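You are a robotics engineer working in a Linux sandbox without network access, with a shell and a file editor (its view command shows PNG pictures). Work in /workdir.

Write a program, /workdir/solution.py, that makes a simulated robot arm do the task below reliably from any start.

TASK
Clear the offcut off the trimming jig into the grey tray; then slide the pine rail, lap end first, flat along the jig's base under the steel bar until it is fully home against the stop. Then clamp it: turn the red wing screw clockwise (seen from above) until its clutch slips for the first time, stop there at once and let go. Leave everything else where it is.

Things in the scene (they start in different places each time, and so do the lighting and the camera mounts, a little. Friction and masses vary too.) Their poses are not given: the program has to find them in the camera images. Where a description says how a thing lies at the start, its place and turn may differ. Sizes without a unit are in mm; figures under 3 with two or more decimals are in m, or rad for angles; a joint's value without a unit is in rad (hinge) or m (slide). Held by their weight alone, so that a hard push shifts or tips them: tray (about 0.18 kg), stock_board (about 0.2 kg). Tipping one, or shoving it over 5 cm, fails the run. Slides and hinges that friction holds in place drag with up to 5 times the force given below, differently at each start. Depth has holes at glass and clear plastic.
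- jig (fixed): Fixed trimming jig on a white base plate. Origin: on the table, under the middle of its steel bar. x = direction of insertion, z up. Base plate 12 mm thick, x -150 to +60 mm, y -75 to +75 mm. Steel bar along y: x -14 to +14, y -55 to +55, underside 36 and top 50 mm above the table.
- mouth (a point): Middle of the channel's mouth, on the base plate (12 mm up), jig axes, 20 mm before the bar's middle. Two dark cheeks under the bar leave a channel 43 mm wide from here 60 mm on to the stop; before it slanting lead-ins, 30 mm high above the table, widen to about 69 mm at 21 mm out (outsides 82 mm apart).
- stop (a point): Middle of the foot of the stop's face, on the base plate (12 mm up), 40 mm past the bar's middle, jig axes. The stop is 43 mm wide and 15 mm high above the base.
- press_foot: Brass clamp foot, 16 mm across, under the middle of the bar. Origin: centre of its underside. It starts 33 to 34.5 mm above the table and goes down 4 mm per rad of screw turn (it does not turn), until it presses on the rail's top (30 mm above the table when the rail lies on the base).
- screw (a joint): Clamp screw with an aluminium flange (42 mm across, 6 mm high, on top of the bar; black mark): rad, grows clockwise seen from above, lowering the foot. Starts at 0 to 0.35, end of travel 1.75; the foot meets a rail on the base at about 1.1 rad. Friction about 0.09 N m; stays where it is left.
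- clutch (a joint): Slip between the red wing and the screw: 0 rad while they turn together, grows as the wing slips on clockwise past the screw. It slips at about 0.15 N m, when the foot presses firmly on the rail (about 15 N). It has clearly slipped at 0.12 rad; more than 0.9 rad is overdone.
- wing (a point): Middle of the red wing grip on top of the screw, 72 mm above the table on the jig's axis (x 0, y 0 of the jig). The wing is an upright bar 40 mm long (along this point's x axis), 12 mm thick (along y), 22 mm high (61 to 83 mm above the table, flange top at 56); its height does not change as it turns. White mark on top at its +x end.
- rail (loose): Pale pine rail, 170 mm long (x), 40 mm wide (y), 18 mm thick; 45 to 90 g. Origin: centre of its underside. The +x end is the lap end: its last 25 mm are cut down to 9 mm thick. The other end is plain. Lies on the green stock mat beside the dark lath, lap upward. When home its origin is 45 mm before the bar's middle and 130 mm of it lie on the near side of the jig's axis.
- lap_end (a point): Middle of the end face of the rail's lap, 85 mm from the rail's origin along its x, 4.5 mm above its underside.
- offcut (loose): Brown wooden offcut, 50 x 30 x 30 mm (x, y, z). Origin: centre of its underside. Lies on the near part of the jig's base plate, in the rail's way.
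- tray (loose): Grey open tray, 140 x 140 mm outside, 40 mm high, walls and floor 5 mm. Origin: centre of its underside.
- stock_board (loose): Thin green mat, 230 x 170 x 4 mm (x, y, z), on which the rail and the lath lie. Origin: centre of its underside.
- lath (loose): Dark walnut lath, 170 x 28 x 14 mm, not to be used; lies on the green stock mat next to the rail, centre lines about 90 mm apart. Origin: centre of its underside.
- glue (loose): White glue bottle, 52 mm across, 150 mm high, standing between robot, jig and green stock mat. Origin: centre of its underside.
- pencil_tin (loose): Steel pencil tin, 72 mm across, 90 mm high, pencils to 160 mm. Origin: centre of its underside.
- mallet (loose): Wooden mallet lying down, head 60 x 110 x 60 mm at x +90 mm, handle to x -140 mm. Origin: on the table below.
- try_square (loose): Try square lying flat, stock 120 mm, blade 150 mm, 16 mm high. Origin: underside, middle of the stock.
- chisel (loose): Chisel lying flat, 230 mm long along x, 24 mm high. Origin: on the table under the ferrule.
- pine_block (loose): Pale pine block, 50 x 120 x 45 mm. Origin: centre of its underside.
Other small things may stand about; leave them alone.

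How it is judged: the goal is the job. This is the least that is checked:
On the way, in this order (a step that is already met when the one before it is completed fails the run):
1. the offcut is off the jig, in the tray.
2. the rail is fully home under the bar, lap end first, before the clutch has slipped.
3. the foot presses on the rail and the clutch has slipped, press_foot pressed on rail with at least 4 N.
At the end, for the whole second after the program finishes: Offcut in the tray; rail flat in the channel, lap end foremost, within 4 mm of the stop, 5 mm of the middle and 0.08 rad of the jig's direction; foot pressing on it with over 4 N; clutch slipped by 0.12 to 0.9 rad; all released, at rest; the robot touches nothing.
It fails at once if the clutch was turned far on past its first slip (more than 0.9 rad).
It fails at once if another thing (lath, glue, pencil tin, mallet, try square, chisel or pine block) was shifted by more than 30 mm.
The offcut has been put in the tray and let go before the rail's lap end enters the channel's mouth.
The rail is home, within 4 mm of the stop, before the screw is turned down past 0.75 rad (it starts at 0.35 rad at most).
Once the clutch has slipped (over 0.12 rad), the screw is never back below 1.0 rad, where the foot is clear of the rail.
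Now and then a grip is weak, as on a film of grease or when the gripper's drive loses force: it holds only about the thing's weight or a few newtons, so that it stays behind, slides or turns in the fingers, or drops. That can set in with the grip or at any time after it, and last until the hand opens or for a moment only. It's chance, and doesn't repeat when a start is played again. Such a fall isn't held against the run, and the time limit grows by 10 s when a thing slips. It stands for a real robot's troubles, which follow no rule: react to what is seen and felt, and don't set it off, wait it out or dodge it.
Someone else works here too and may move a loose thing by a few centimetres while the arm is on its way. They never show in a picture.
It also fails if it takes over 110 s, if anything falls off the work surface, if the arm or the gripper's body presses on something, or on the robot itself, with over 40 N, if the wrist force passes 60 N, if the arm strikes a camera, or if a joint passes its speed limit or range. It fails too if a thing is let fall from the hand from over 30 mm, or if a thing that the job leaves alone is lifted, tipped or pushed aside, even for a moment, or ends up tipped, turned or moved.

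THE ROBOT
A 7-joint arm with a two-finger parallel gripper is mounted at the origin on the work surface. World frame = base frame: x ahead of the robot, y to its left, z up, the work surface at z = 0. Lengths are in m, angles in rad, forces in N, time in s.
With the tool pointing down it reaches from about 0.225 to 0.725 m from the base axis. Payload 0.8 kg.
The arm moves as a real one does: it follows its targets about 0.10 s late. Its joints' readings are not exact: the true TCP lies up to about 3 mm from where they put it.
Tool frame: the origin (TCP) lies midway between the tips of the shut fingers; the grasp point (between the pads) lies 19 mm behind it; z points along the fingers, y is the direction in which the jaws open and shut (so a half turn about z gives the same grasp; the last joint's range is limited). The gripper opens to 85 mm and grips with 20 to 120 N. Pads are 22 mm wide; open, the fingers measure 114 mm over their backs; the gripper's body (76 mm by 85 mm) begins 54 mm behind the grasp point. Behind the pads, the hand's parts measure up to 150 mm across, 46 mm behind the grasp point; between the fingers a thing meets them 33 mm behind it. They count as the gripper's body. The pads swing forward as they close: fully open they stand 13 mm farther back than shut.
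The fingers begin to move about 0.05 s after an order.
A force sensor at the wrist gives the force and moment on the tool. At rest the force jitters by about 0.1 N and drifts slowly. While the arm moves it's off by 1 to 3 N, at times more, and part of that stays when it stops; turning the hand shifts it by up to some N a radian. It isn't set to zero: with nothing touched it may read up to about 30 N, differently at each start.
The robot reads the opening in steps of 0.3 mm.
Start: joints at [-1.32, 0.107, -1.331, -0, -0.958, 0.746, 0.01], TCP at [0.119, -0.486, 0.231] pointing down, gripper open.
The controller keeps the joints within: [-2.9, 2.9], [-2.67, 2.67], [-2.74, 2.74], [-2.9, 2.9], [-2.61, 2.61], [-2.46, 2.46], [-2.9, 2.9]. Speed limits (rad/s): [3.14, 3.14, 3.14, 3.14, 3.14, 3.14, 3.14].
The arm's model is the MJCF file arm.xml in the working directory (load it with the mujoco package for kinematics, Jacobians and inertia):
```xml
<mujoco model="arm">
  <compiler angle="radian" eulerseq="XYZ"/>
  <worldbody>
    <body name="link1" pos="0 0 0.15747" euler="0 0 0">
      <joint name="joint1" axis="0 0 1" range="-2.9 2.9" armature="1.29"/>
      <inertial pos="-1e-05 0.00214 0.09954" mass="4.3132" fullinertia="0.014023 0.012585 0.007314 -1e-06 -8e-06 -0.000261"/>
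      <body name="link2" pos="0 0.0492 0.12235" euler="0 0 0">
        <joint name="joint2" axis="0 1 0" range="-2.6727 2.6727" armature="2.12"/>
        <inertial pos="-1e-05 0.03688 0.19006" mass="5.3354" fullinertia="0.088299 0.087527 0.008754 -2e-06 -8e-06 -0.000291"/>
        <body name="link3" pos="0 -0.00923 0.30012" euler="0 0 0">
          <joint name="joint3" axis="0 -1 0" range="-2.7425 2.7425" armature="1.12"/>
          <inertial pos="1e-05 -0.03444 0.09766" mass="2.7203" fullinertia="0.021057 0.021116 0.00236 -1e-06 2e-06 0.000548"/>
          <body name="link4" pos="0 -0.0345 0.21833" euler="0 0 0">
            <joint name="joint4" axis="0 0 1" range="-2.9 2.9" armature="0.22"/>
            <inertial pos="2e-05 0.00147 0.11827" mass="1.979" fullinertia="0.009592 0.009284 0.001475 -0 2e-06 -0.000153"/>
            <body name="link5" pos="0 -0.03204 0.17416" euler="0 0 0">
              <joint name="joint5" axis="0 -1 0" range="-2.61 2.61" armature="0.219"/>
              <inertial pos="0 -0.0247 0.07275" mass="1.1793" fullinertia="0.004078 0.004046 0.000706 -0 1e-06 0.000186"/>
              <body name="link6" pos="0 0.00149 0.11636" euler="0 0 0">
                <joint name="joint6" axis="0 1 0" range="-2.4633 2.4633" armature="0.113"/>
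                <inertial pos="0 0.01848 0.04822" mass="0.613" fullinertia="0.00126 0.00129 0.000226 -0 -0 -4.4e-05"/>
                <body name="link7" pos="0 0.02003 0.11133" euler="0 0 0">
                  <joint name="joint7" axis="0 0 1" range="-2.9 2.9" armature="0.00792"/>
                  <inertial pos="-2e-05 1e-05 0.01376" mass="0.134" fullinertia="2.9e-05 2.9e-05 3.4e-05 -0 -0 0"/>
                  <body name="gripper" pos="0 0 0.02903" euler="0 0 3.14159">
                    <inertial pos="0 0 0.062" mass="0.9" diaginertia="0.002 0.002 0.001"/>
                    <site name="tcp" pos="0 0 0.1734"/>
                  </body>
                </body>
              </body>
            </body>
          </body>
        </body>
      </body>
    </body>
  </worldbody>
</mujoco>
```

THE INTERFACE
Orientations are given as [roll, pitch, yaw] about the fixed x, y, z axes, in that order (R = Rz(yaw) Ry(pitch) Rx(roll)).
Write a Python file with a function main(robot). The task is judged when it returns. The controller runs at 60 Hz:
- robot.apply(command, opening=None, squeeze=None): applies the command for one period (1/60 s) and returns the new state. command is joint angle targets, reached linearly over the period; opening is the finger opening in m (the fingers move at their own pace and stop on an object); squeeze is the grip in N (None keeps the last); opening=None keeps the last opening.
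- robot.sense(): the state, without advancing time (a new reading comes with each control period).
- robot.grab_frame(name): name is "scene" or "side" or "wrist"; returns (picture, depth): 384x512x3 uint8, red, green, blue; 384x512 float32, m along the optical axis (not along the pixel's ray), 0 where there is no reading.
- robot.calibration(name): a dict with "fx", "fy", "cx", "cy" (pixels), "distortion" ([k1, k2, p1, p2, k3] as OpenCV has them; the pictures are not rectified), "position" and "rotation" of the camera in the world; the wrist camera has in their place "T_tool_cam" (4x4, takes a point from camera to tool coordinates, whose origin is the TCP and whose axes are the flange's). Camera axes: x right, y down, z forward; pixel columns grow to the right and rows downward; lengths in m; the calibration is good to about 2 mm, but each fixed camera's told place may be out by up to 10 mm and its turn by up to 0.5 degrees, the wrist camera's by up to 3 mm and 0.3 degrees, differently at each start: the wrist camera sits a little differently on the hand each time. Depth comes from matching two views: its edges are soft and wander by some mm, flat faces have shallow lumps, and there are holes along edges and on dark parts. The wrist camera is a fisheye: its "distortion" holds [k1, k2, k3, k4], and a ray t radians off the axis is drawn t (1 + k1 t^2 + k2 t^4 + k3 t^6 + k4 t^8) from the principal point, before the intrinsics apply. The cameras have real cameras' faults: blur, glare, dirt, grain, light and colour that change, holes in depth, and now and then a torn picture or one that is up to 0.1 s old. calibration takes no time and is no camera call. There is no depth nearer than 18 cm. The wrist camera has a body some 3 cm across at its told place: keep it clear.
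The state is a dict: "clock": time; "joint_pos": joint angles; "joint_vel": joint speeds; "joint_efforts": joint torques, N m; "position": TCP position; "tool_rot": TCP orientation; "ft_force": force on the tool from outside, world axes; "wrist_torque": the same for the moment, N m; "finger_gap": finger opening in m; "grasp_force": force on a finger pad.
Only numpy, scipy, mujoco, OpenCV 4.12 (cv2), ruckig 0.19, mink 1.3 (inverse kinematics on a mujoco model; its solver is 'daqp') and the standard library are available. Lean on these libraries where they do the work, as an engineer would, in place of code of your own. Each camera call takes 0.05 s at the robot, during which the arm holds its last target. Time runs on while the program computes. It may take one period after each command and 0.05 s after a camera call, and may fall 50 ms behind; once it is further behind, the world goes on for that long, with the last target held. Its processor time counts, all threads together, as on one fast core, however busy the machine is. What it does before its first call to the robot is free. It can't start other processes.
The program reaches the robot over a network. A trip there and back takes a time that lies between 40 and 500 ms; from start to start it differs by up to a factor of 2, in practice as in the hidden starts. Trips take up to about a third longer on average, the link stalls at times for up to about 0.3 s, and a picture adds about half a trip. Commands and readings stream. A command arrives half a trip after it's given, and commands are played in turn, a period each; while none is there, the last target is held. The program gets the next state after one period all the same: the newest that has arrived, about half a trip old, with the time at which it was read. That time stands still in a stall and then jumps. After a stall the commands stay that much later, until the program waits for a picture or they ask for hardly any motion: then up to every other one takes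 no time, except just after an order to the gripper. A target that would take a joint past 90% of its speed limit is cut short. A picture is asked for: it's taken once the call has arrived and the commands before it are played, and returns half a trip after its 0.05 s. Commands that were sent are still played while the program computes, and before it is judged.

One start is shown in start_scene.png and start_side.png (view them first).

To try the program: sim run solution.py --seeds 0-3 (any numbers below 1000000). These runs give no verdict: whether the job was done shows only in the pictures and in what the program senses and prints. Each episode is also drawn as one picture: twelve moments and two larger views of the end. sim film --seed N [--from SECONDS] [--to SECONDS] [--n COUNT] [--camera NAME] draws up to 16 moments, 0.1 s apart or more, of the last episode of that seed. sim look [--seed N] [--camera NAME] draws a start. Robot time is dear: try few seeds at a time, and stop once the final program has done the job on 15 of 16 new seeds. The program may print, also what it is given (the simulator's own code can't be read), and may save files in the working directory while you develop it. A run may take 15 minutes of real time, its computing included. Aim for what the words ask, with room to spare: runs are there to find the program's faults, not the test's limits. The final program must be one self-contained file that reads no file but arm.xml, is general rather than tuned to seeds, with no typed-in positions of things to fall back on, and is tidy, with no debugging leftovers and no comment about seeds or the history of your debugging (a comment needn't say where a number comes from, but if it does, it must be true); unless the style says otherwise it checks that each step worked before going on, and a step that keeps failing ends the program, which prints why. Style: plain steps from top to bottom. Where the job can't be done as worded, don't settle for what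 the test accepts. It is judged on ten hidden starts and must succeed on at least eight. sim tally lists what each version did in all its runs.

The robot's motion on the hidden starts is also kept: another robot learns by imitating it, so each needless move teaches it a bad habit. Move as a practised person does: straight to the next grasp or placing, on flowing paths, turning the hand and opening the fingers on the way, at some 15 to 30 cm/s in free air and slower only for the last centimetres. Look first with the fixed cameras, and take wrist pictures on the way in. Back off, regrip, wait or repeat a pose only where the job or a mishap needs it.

View /workdir/start_scene.png

View /workdir/start_side.png

```bash
cd /workdir; ls -la; cat arm.xml | head -5; sim --help; nproc; python -V; pip list 2>/dev/null
```

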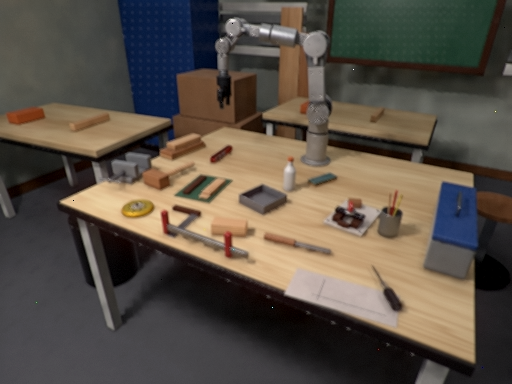

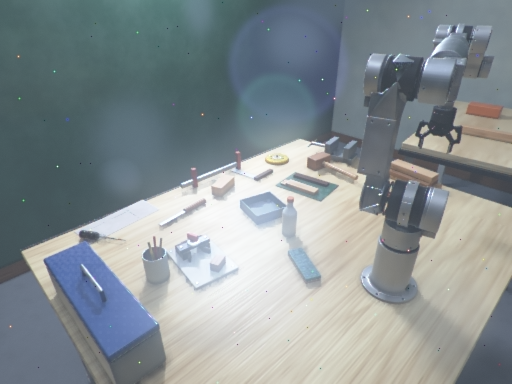

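```text
total 500
drwxr-xr-x  3 agent agent   4096 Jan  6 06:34 .
drwxr-xr-x 23 root  root    4096 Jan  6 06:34 ..
-rw-r--r--  1 agent agent   2409 Jan  1  1970 arm.xml
drwxr-xr-x  2 agent agent   4096 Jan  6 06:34 pics
-rw-r--r--  1 agent agent 258303 Jan  1  1970 start_scene.png
-rw-r--r--  1 agent agent 229793 Jan  1  1970 start_side.png
<mujoco model="arm">
  <compiler angle="radian" eulerseq="XYZ"/>
  <worldbody>
    <body name="link1" pos="0 0 0.15747" euler="0 0 0">
      <joint name="joint1" axis="0 0 1" range="-2.9 2.9" armature="1.29"/>
usage: sim [-h] {run,look,film,tally} ...

positional arguments:
  {run,look,film,tally}

options:
  -h, --help            show this help message and exit
4
Python 3.13.15
```

```bash
cd /workdir; for c in run look film tally; do sim $c --help; done; ls pics; python -c "import matplotlib; print('mpl')"; python -c "import PIL; print('pil')"
```

```text
usage: sim run [-h] [--seeds SEEDS] [--film] program

positional arguments:
  program

options:
  -h, --help     show this help message and exit
  --seeds SEEDS
  --film
usage: sim look [-h] [--seed SEED] [--camera CAMERA]

options:
  -h, --help       show this help message and exit
  --seed SEED
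  --camera CAMERA
usage: sim film [-h] [--seed SEED] [--from START] [--to STOP] [--n N]
                [--camera CAMERA]

options:
  -h, --help       show this help message and exit
  --seed SEED
  --from START
  --to STOP
  --n N
  --camera CAMERA
usage: sim tally [-h] [program]

positional arguments:
  program

options:
  -h, --help  show this help message and exit
pil
Traceback (most recent call last):
  File "<string>", line 1, in <module>
    import matplotlib; print('mpl')
    ^^^^^^^^^^^^^^^^^
ModuleNotFoundError: No module named 'matplotlib'
```

View /workdir/pics/film_1_0.png

```bash
cd /workdir; for s in 1 2 3 4 5 6; do sim look --seed $s; done; sim look --seed 1 --camera wrist; ls pics; sim tally
```

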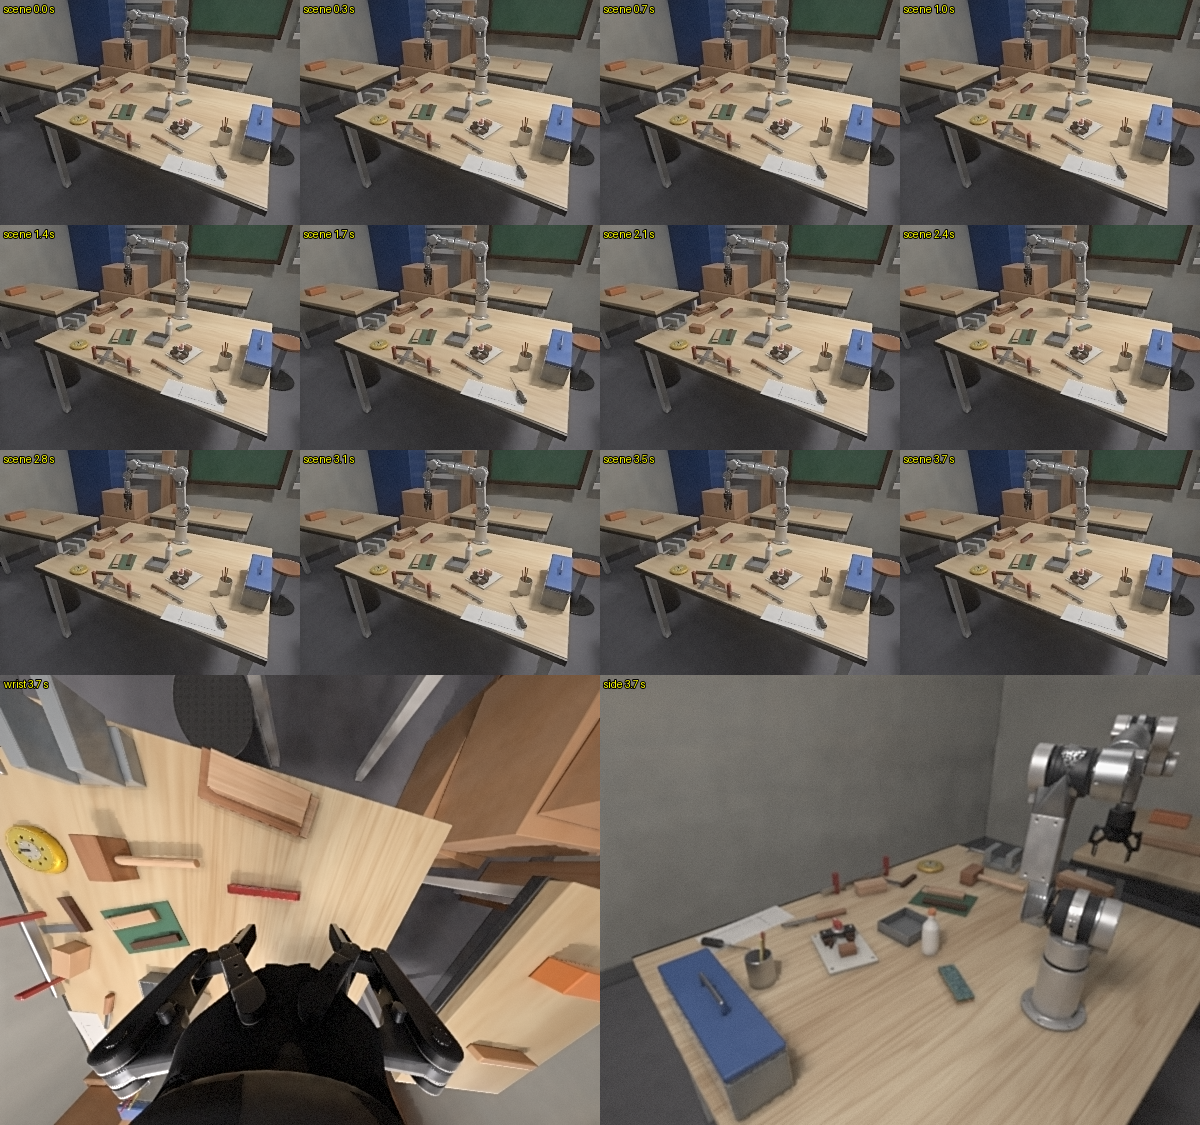

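```text
picture: /workdir/pics/look_1.png
picture: /workdir/pics/look_2.png
picture: /workdir/pics/look_3.png
picture: /workdir/pics/look_4.png
picture: /workdir/pics/look_5.png
picture: /workdir/pics/look_6.png
picture: /workdir/pics/look_7.png
film_1_0.png
look_1.png
look_2.png
look_3.png
look_4.png
look_5.png
look_6.png
look_7.png
version 1, grab.py: 1 runs, on seeds 0; peak wrist force 0 N, highest fall 0 mm, largest shift of a thing to be left alone 0 mm
The program as it stands hasn't run.
```

```bash
cd /workdir; cat > grab.py <<'E'
import numpy as np, pickle, time, glob
def main(robot):
    s=robot.sense()
    d={'s':s}
    for n in ('scene','side','wrist'):
        d[n]=[robot.grab_frame(n) for i in range(2 if n!='wrist' else 1)]
        d['c'+n]=robot.calibration(n)
    print(robot.sense()['clock'], d['cscene']['position'], d['cside']['position'],d['cwrist']['T_tool_cam'][:3,3])
    pickle.dump(d,open('data/g_%d.pkl'%int(time.time()*1000),'wb'))
E
for s in 1 2 3 4 5 6 7 8 9 10 11; do sim run grab.py --seeds $s | grep -A1 printed | tail -1; done; i=0; for f in $(ls data/g_*); do mv $f data/s$i.pkl; i=$((i+1)); done
cat > viz.py <<'E'
import numpy as np, cv2, pickle
from scipy.spatial.transform import Rotation as Rot
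def cloud(c,depth):
    K=np.array([[c['fx'],0,c['cx']],[0,c['fy'],c['cy']],[0,0,1]])
    u,v=np.meshgrid(np.arange(512.),np.arange(384.))
    n=cv2.undistortPoints(np.stack([u,v],-1).reshape(-1,1,2),K,c['distortion']).reshape(384,512,2)
    P=np.dstack([n,np.ones((384,512))])*depth[...,None]
    return P@Rot.from_euler('xyz',c['rotation']).as_matrix().T+c['position']
def ortho(c,img,z=0.0,res=0.002):
    K=np.array([[c['fx'],0,c['cx']],[0,c['fy'],c['cy']],[0,0,1]])
    X,Y=np.meshgrid(np.arange(0.9,0,-res),np.arange(0.6,-0.6,-res),indexing='ij')
    P=(np.stack([X,Y,X*0+z],-1).reshape(-1,3)-c['position'])@Rot.from_euler('xyz',c['rotation']).as_matrix()
    uv=cv2.projectPoints(P,np.zeros(3),np.zeros(3),K,c['distortion'])[0].reshape(*X.shape,2).astype('f4')
    return cv2.remap(img,uv[...,0],uv[...,1],cv2.INTER_LINEAR)
if __name__=='__main__':
  for k in range(2):
    ims=[]
    for i in range(6*k,6*k+6):
        d=pickle.load(open(f'data/s{i}.pkl','rb'))
        ims.append(np.hstack([ortho(d['c'+n],d[n][0][0],0.01,0.0025) for n in('scene','side')]))
    cv2.imwrite(f'o{k}.png',np.vstack([np.hstack(ims[j:j+2]) for j in (0,2,4)])[...,::-1])
E
python viz.py
```

View /workdir/o0.png

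View /workdir/o1.png

```text
    1.7833 [1.62140109 0.55626675 0.68158721] [-0.28448876  0.82094102  0.73288085] [ 0.0761213   0.01061021 -0.1422309 ]
    1.6 [1.63490374 0.58589196 0.705596  ] [-0.28710871  0.82733646  0.75534497] [ 0.07612428  0.01060758 -0.14222673]
    1.1333 [1.63542911 0.5713546  0.70716046] [-0.30470992  0.83471674  0.7205641 ] [ 0.0761227   0.01061012 -0.14223205]
    1.1417 [1.63257302 0.59522507 0.71022522] [-0.26904038  0.79242069  0.74753528] [ 0.07612003  0.01061066 -0.14223088]
    1.5667 [1.62511765 0.5668358  0.70800215] [-0.30366427  0.81723792  0.74054546] [ 0.07612452  0.01060821 -0.14222866]
    1.375 [1.61948119 0.57408227 0.71576527] [-0.28565645  0.81134379  0.73439368] [ 0.07612162  0.0106103  -0.14223147]
    1.2583 [1.61005577 0.56263349 0.68224071] [-0.30358703  0.80499669  0.74085803] [ 0.07612027  0.01061004 -0.14222942]
    1.0917 [1.65248525 0.57812221 0.68175549] [-0.27068282  0.8064667   0.75939024] [ 0.07612491  0.01060738 -0.14222681]
    1.25 [1.6219753  0.58571253 0.69461268] [-0.27179704  0.82484244  0.73932195] [ 0.07612088  0.01060898 -0.14222715]
    1.1083 [1.61998076 0.58504523 0.70683964] [-0.26742838  0.82931948  0.75963284] [ 0.0761211   0.01061061 -0.1422318 ]
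    1.3083 [1.6108846  0.5940021  0.70577748] [-0.27600172  0.80456379  0.76489288] [ 0.07612269  0.0106076  -0.1422252 ]
```

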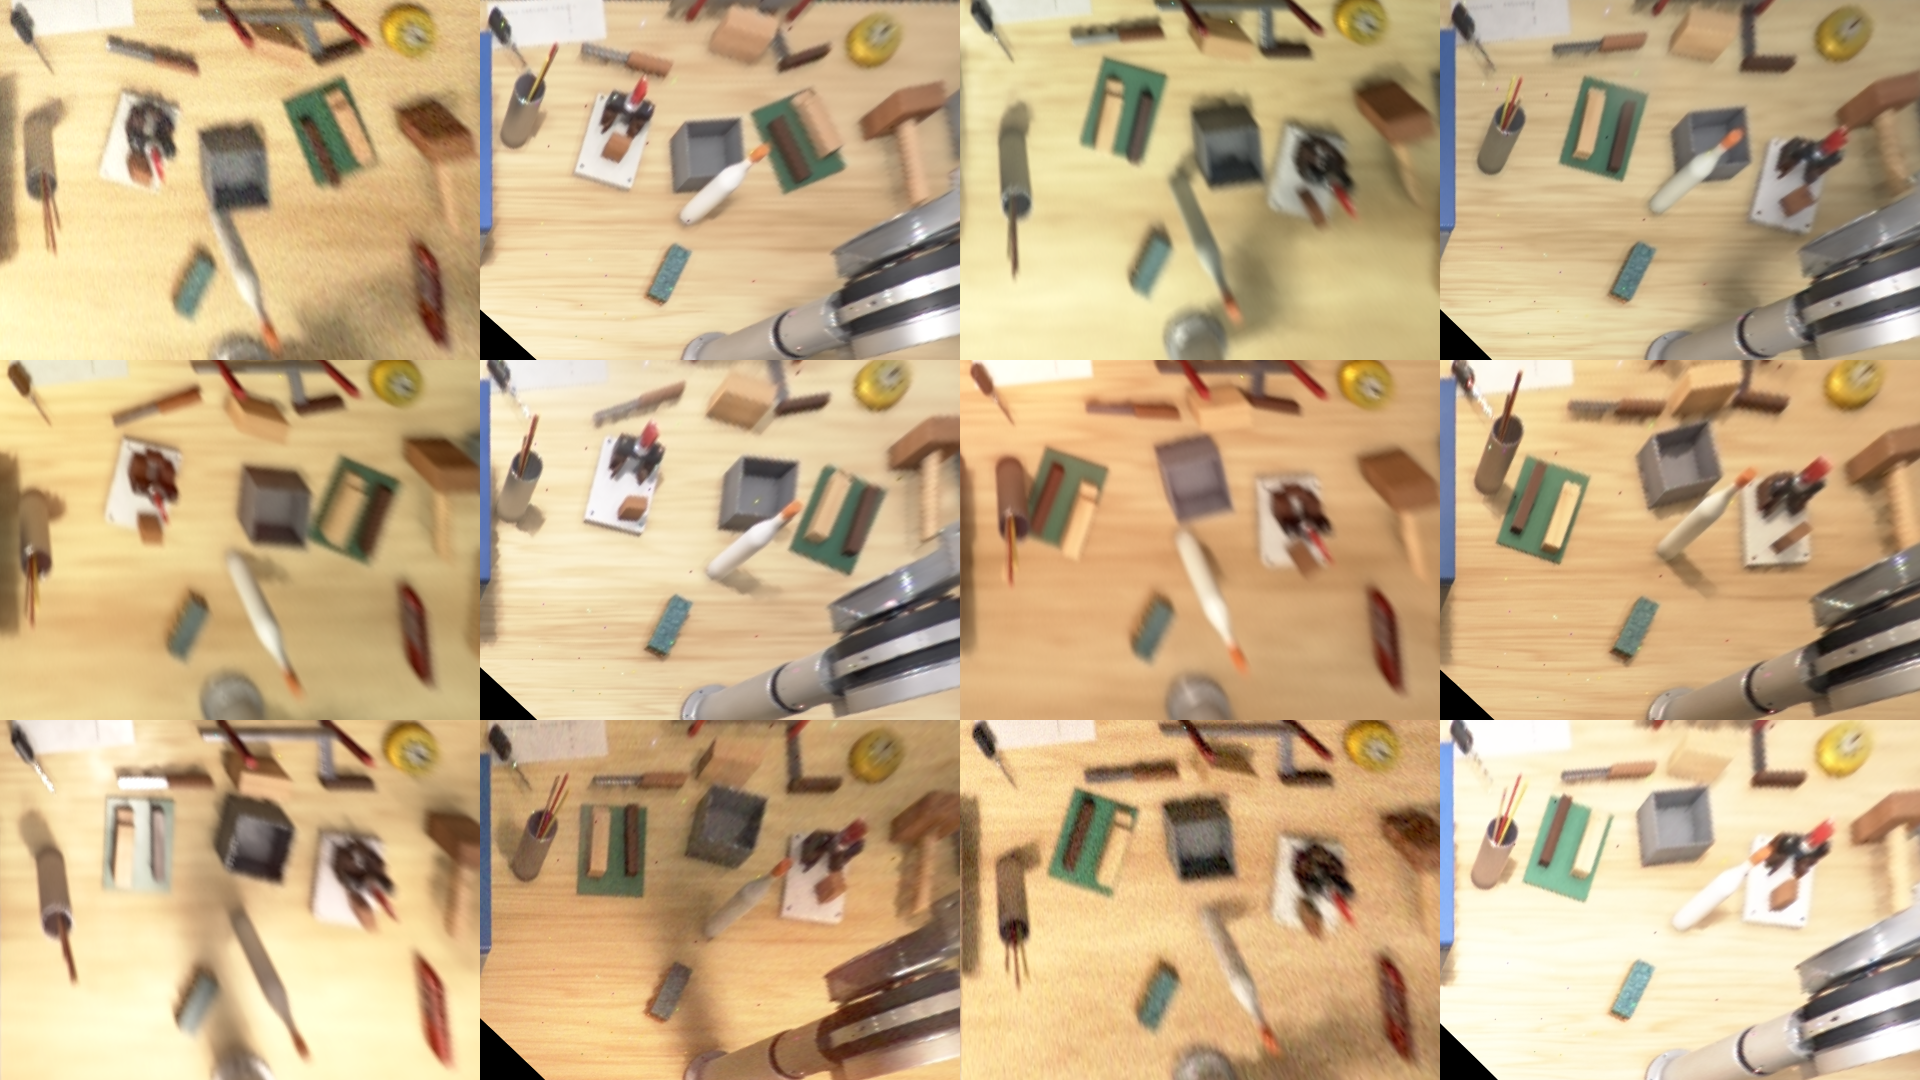

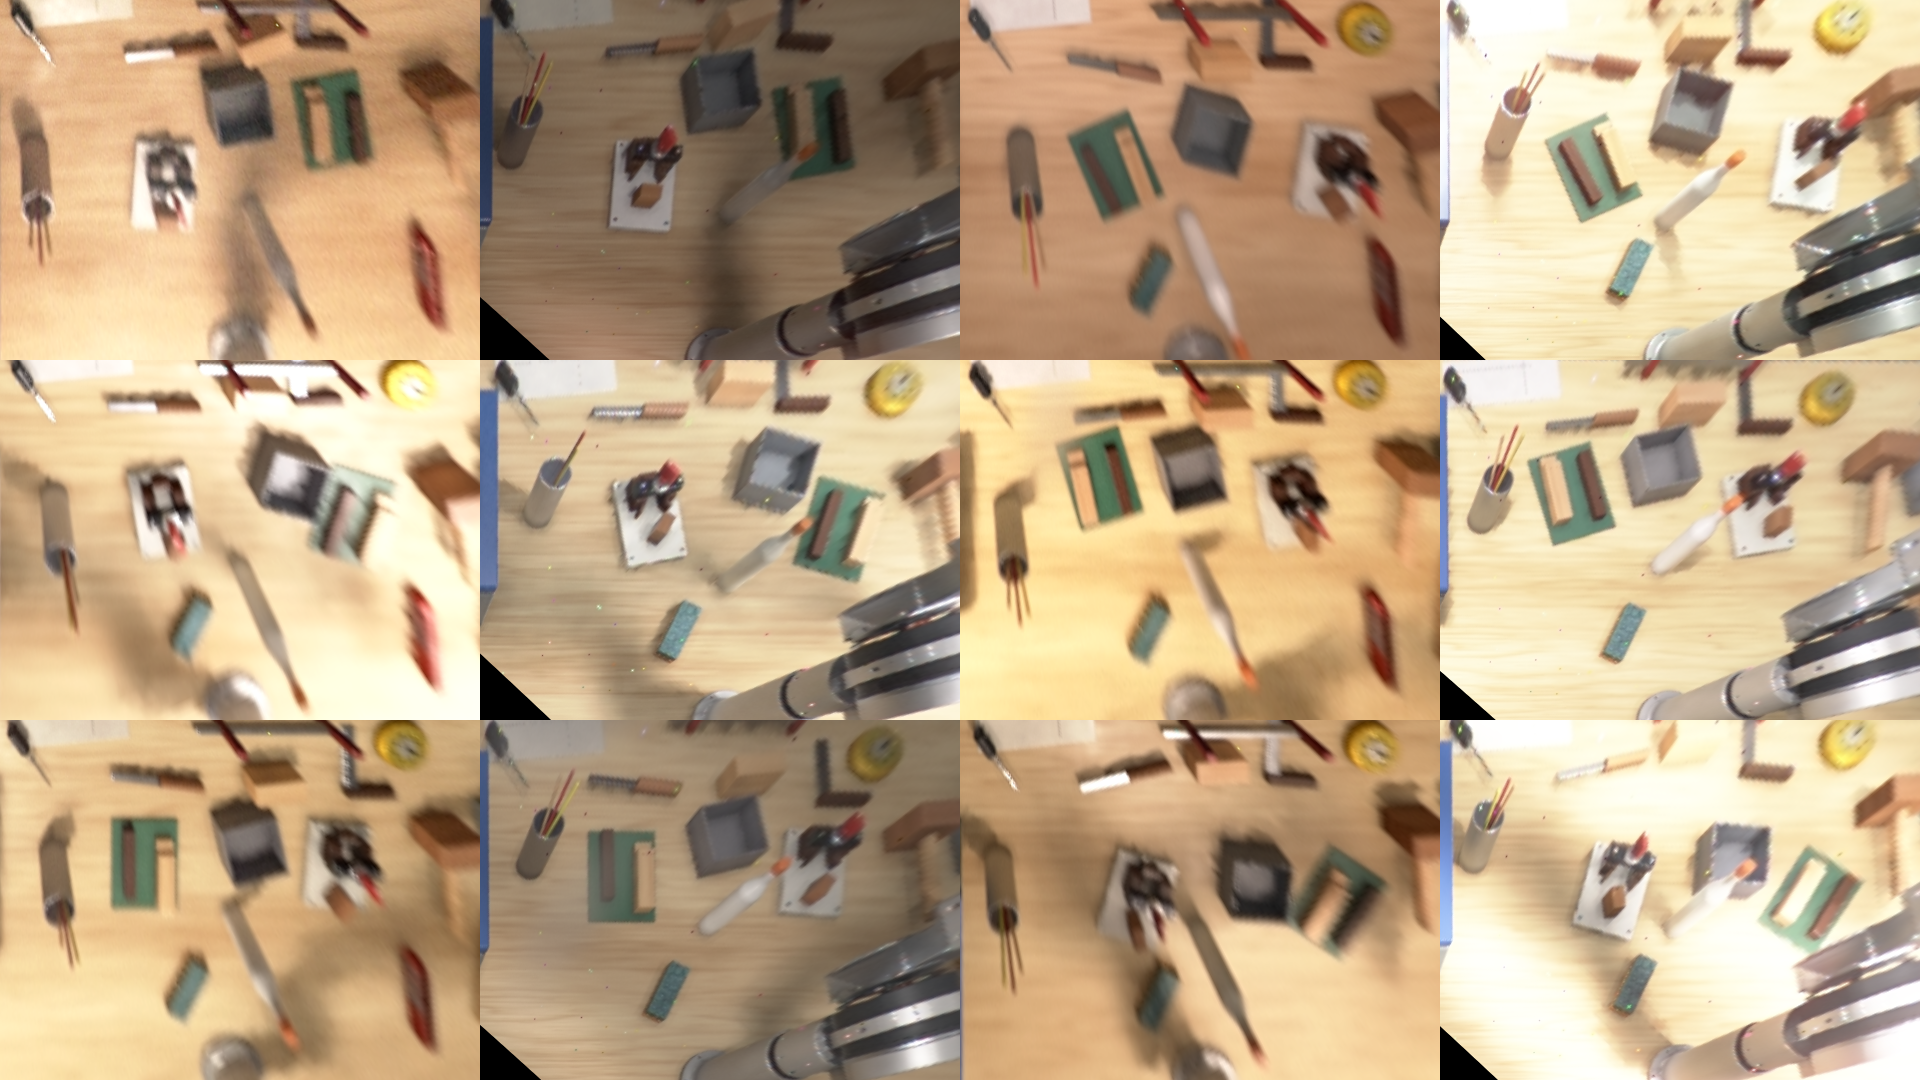

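```bash
cd /workdir; cat > viz2.py <<'E'
from viz import *
def hm(P,res=0.005):
    P=P.reshape(-1,3); i=((0.9-P[:,0])/res).astype(int); j=((0.6-P[:,1])/res).astype(int)
    H=np.full((int(.9/res),int(1.2/res)),-1.); ok=(i>=0)&(j>=0)&(i<H.shape[0])&(j<H.shape[1])&(P[:,2]<.25)
    np.maximum.at(H,(i[ok],j[ok]),P[ok,2]); return H
def col(H,lo=-0.015,hi=0.07):
    c=cv2.applyColorMap(np.clip((H-lo)/(hi-lo)*255,0,255).astype('u1'),cv2.COLORMAP_TURBO); c[H<-0.5]=0; return c
if __name__=='__main__':
    ims=[]
    for i in range(6):
        d=pickle.load(open(f'data/s{i}.pkl','rb'))
        ims.append(np.hstack([cv2.resize(col(hm(cloud(d['c'+n],d[n][0][1]))),None,fx=2,fy=2,interpolation=0) for n in('scene','side')]))
    cv2.imwrite(f'o0.png',np.vstack([np.hstack(ims[j:j+2]) for j in (0,2,4)]))
    ims=[]
    for i in range(2):
        d=pickle.load(open(f'data/s{i}.pkl','rb'))
        r=[]
        for n in('scene','side'):
            z=cloud(d['c'+n],d[n][0][1])[...,2]; z[d[n][0][1]==0]=-1
            r.append(cv2.resize(col(z)[120:330,100:420],None,fx=3,fy=3,interpolation=0))
        ims.append(np.hstack(r))
    cv2.imwrite('o1.png',np.vstack(ims))
E
python viz2.py
```

View /workdir/o0.png

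View /workdir/o1.png

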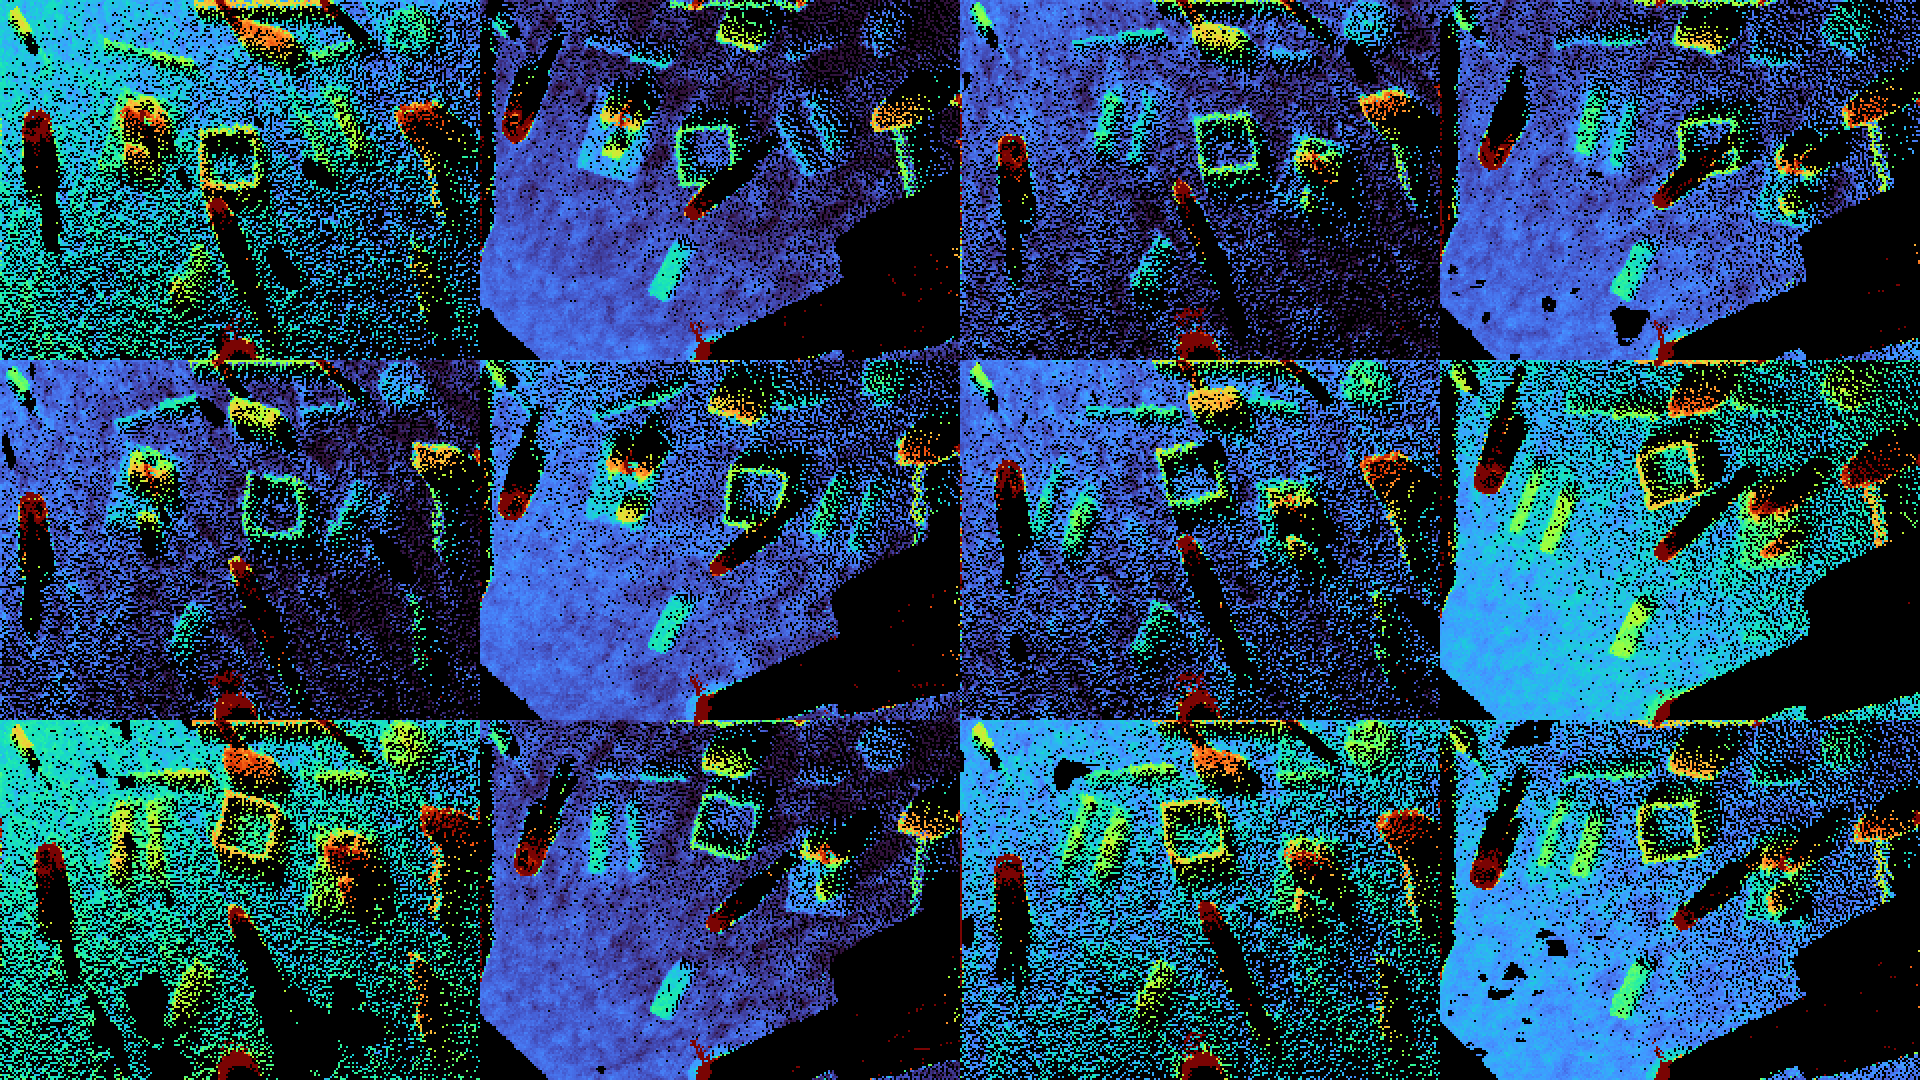

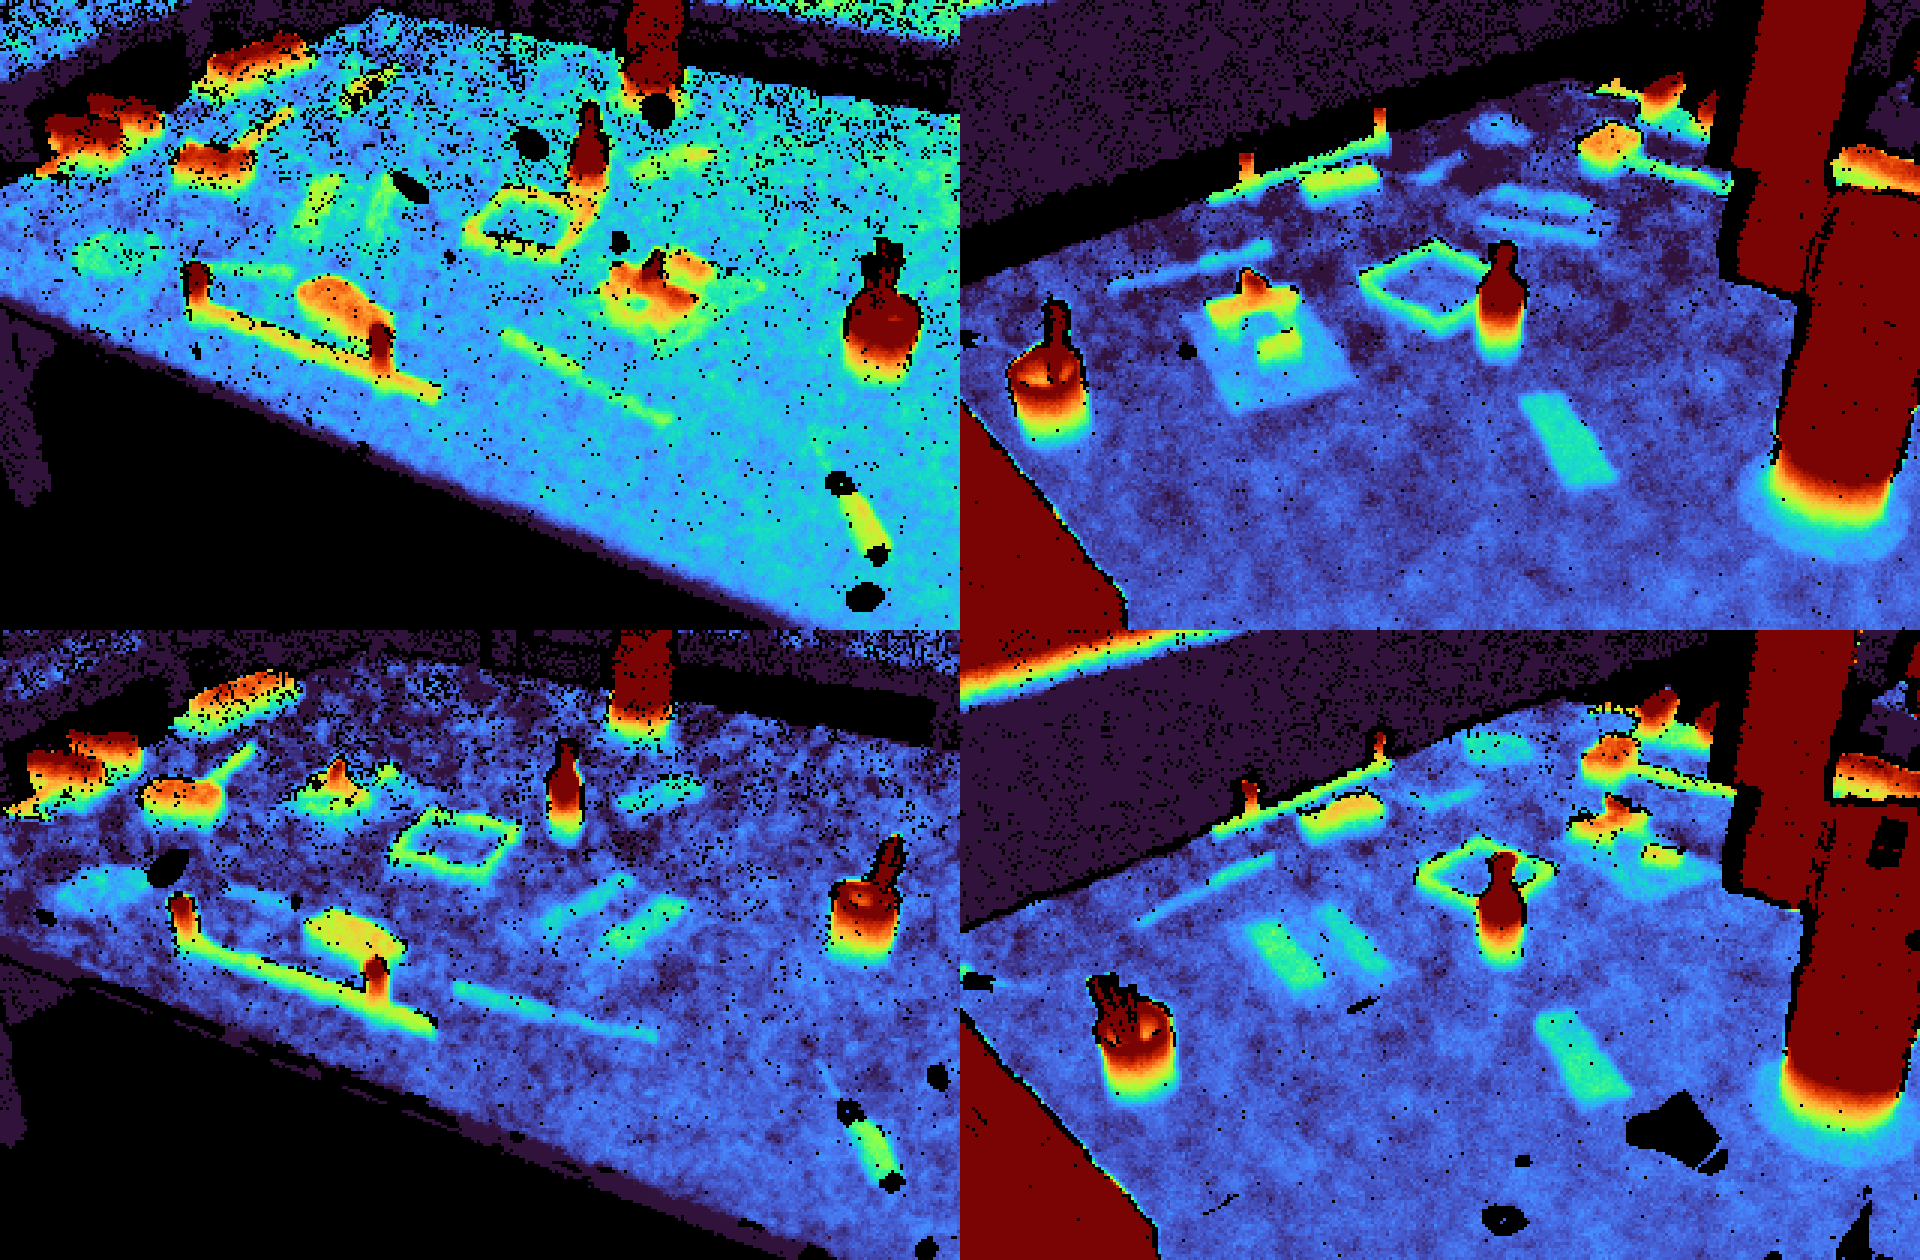

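```bash
cd /workdir; cat > coarse.py <<'E'
import numpy as np, cv2, pickle, time
from scipy.spatial.transform import Rotation as Rot
from viz2 import col
U,V=np.meshgrid(np.arange(512.),np.arange(384.))
def rays(c):
    K=np.array([[c['fx'],0,c['cx']],[0,c['fy'],c['cy']],[0,0,1]])
    n=cv2.undistortPoints(np.stack([U,V],-1).reshape(-1,1,2),K,c['distortion']).reshape(-1,2)
    return np.c_[n,np.ones(len(n))]
def cloud(c,img,depth):
    r=rays(c); d=depth.ravel(); o=c['position']
    D=r@Rot.from_euler('xyz',c['rotation']).as_matrix().T*d[:,None]
    P=o+D
    ok=(d>0)&(abs(P[:,2]-.1)<.16)&(P[:,0]>0)&(P[:,0]<.9)&(abs(P[:,1])<.65)
    P,D,r,rgb=P[ok],D[ok],r[ok],img.reshape(-1,3)[ok]
    A=np.c_[np.ones(len(P)),P[:,:2],P[:,:2]**2,P[:,0]*P[:,1]]
    s=-o[2]/D[:,2]; fit=np.full(len(P),np.median(s))
    for tol in (.02,.01,.005,.004):
        k=abs(s-fit)*o[2]<tol
        fit=A@np.linalg.lstsq(A[k][::3],s[k][::3],rcond=None)[0]
    return o+D*fit[:,None],rgb
CELL=.005
def hmap(P,val):
    i=(P[:,0]/CELL).astype(int); j=((P[:,1]+.65)/CELL).astype(int)
    H=np.full((180,260),-1.,'f4'); ok=(i>=0)&(j>=0)&(i<180)&(j<260)
    np.maximum.at(H,(i[ok],j[ok]),val[ok]); return H
if __name__=='__main__':
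    ims=[]
    for i in range(12):
        d=pickle.load(open(f'data/s{i}.pkl','rb'))
        C=[cloud(d['c'+n],*d[n][0]) for n in('scene','side')]
        P=np.vstack([c[0] for c in C])
        H=hmap(P,P[:,2])
        G=[]
        for p,rgb in C:
            l=np.log(rgb+8.); g=l[:,1]-l[:,0]; G.append(g-np.median(g))
        G=hmap(P,np.hstack(G))
        ims.append(cv2.resize(np.hstack([col(H,-.005,.08)[::-1,::-1],col(G,0,.6)[::-1,::-1]])[:130],None,fx=1.8,fy=1.8,interpolation=0))
    cv2.imwrite('o0.png',np.vstack([np.hstack(ims[j:j+2]) for j in range(0,12,2)]))
E
python coarse.py
```

View /workdir/o0.png

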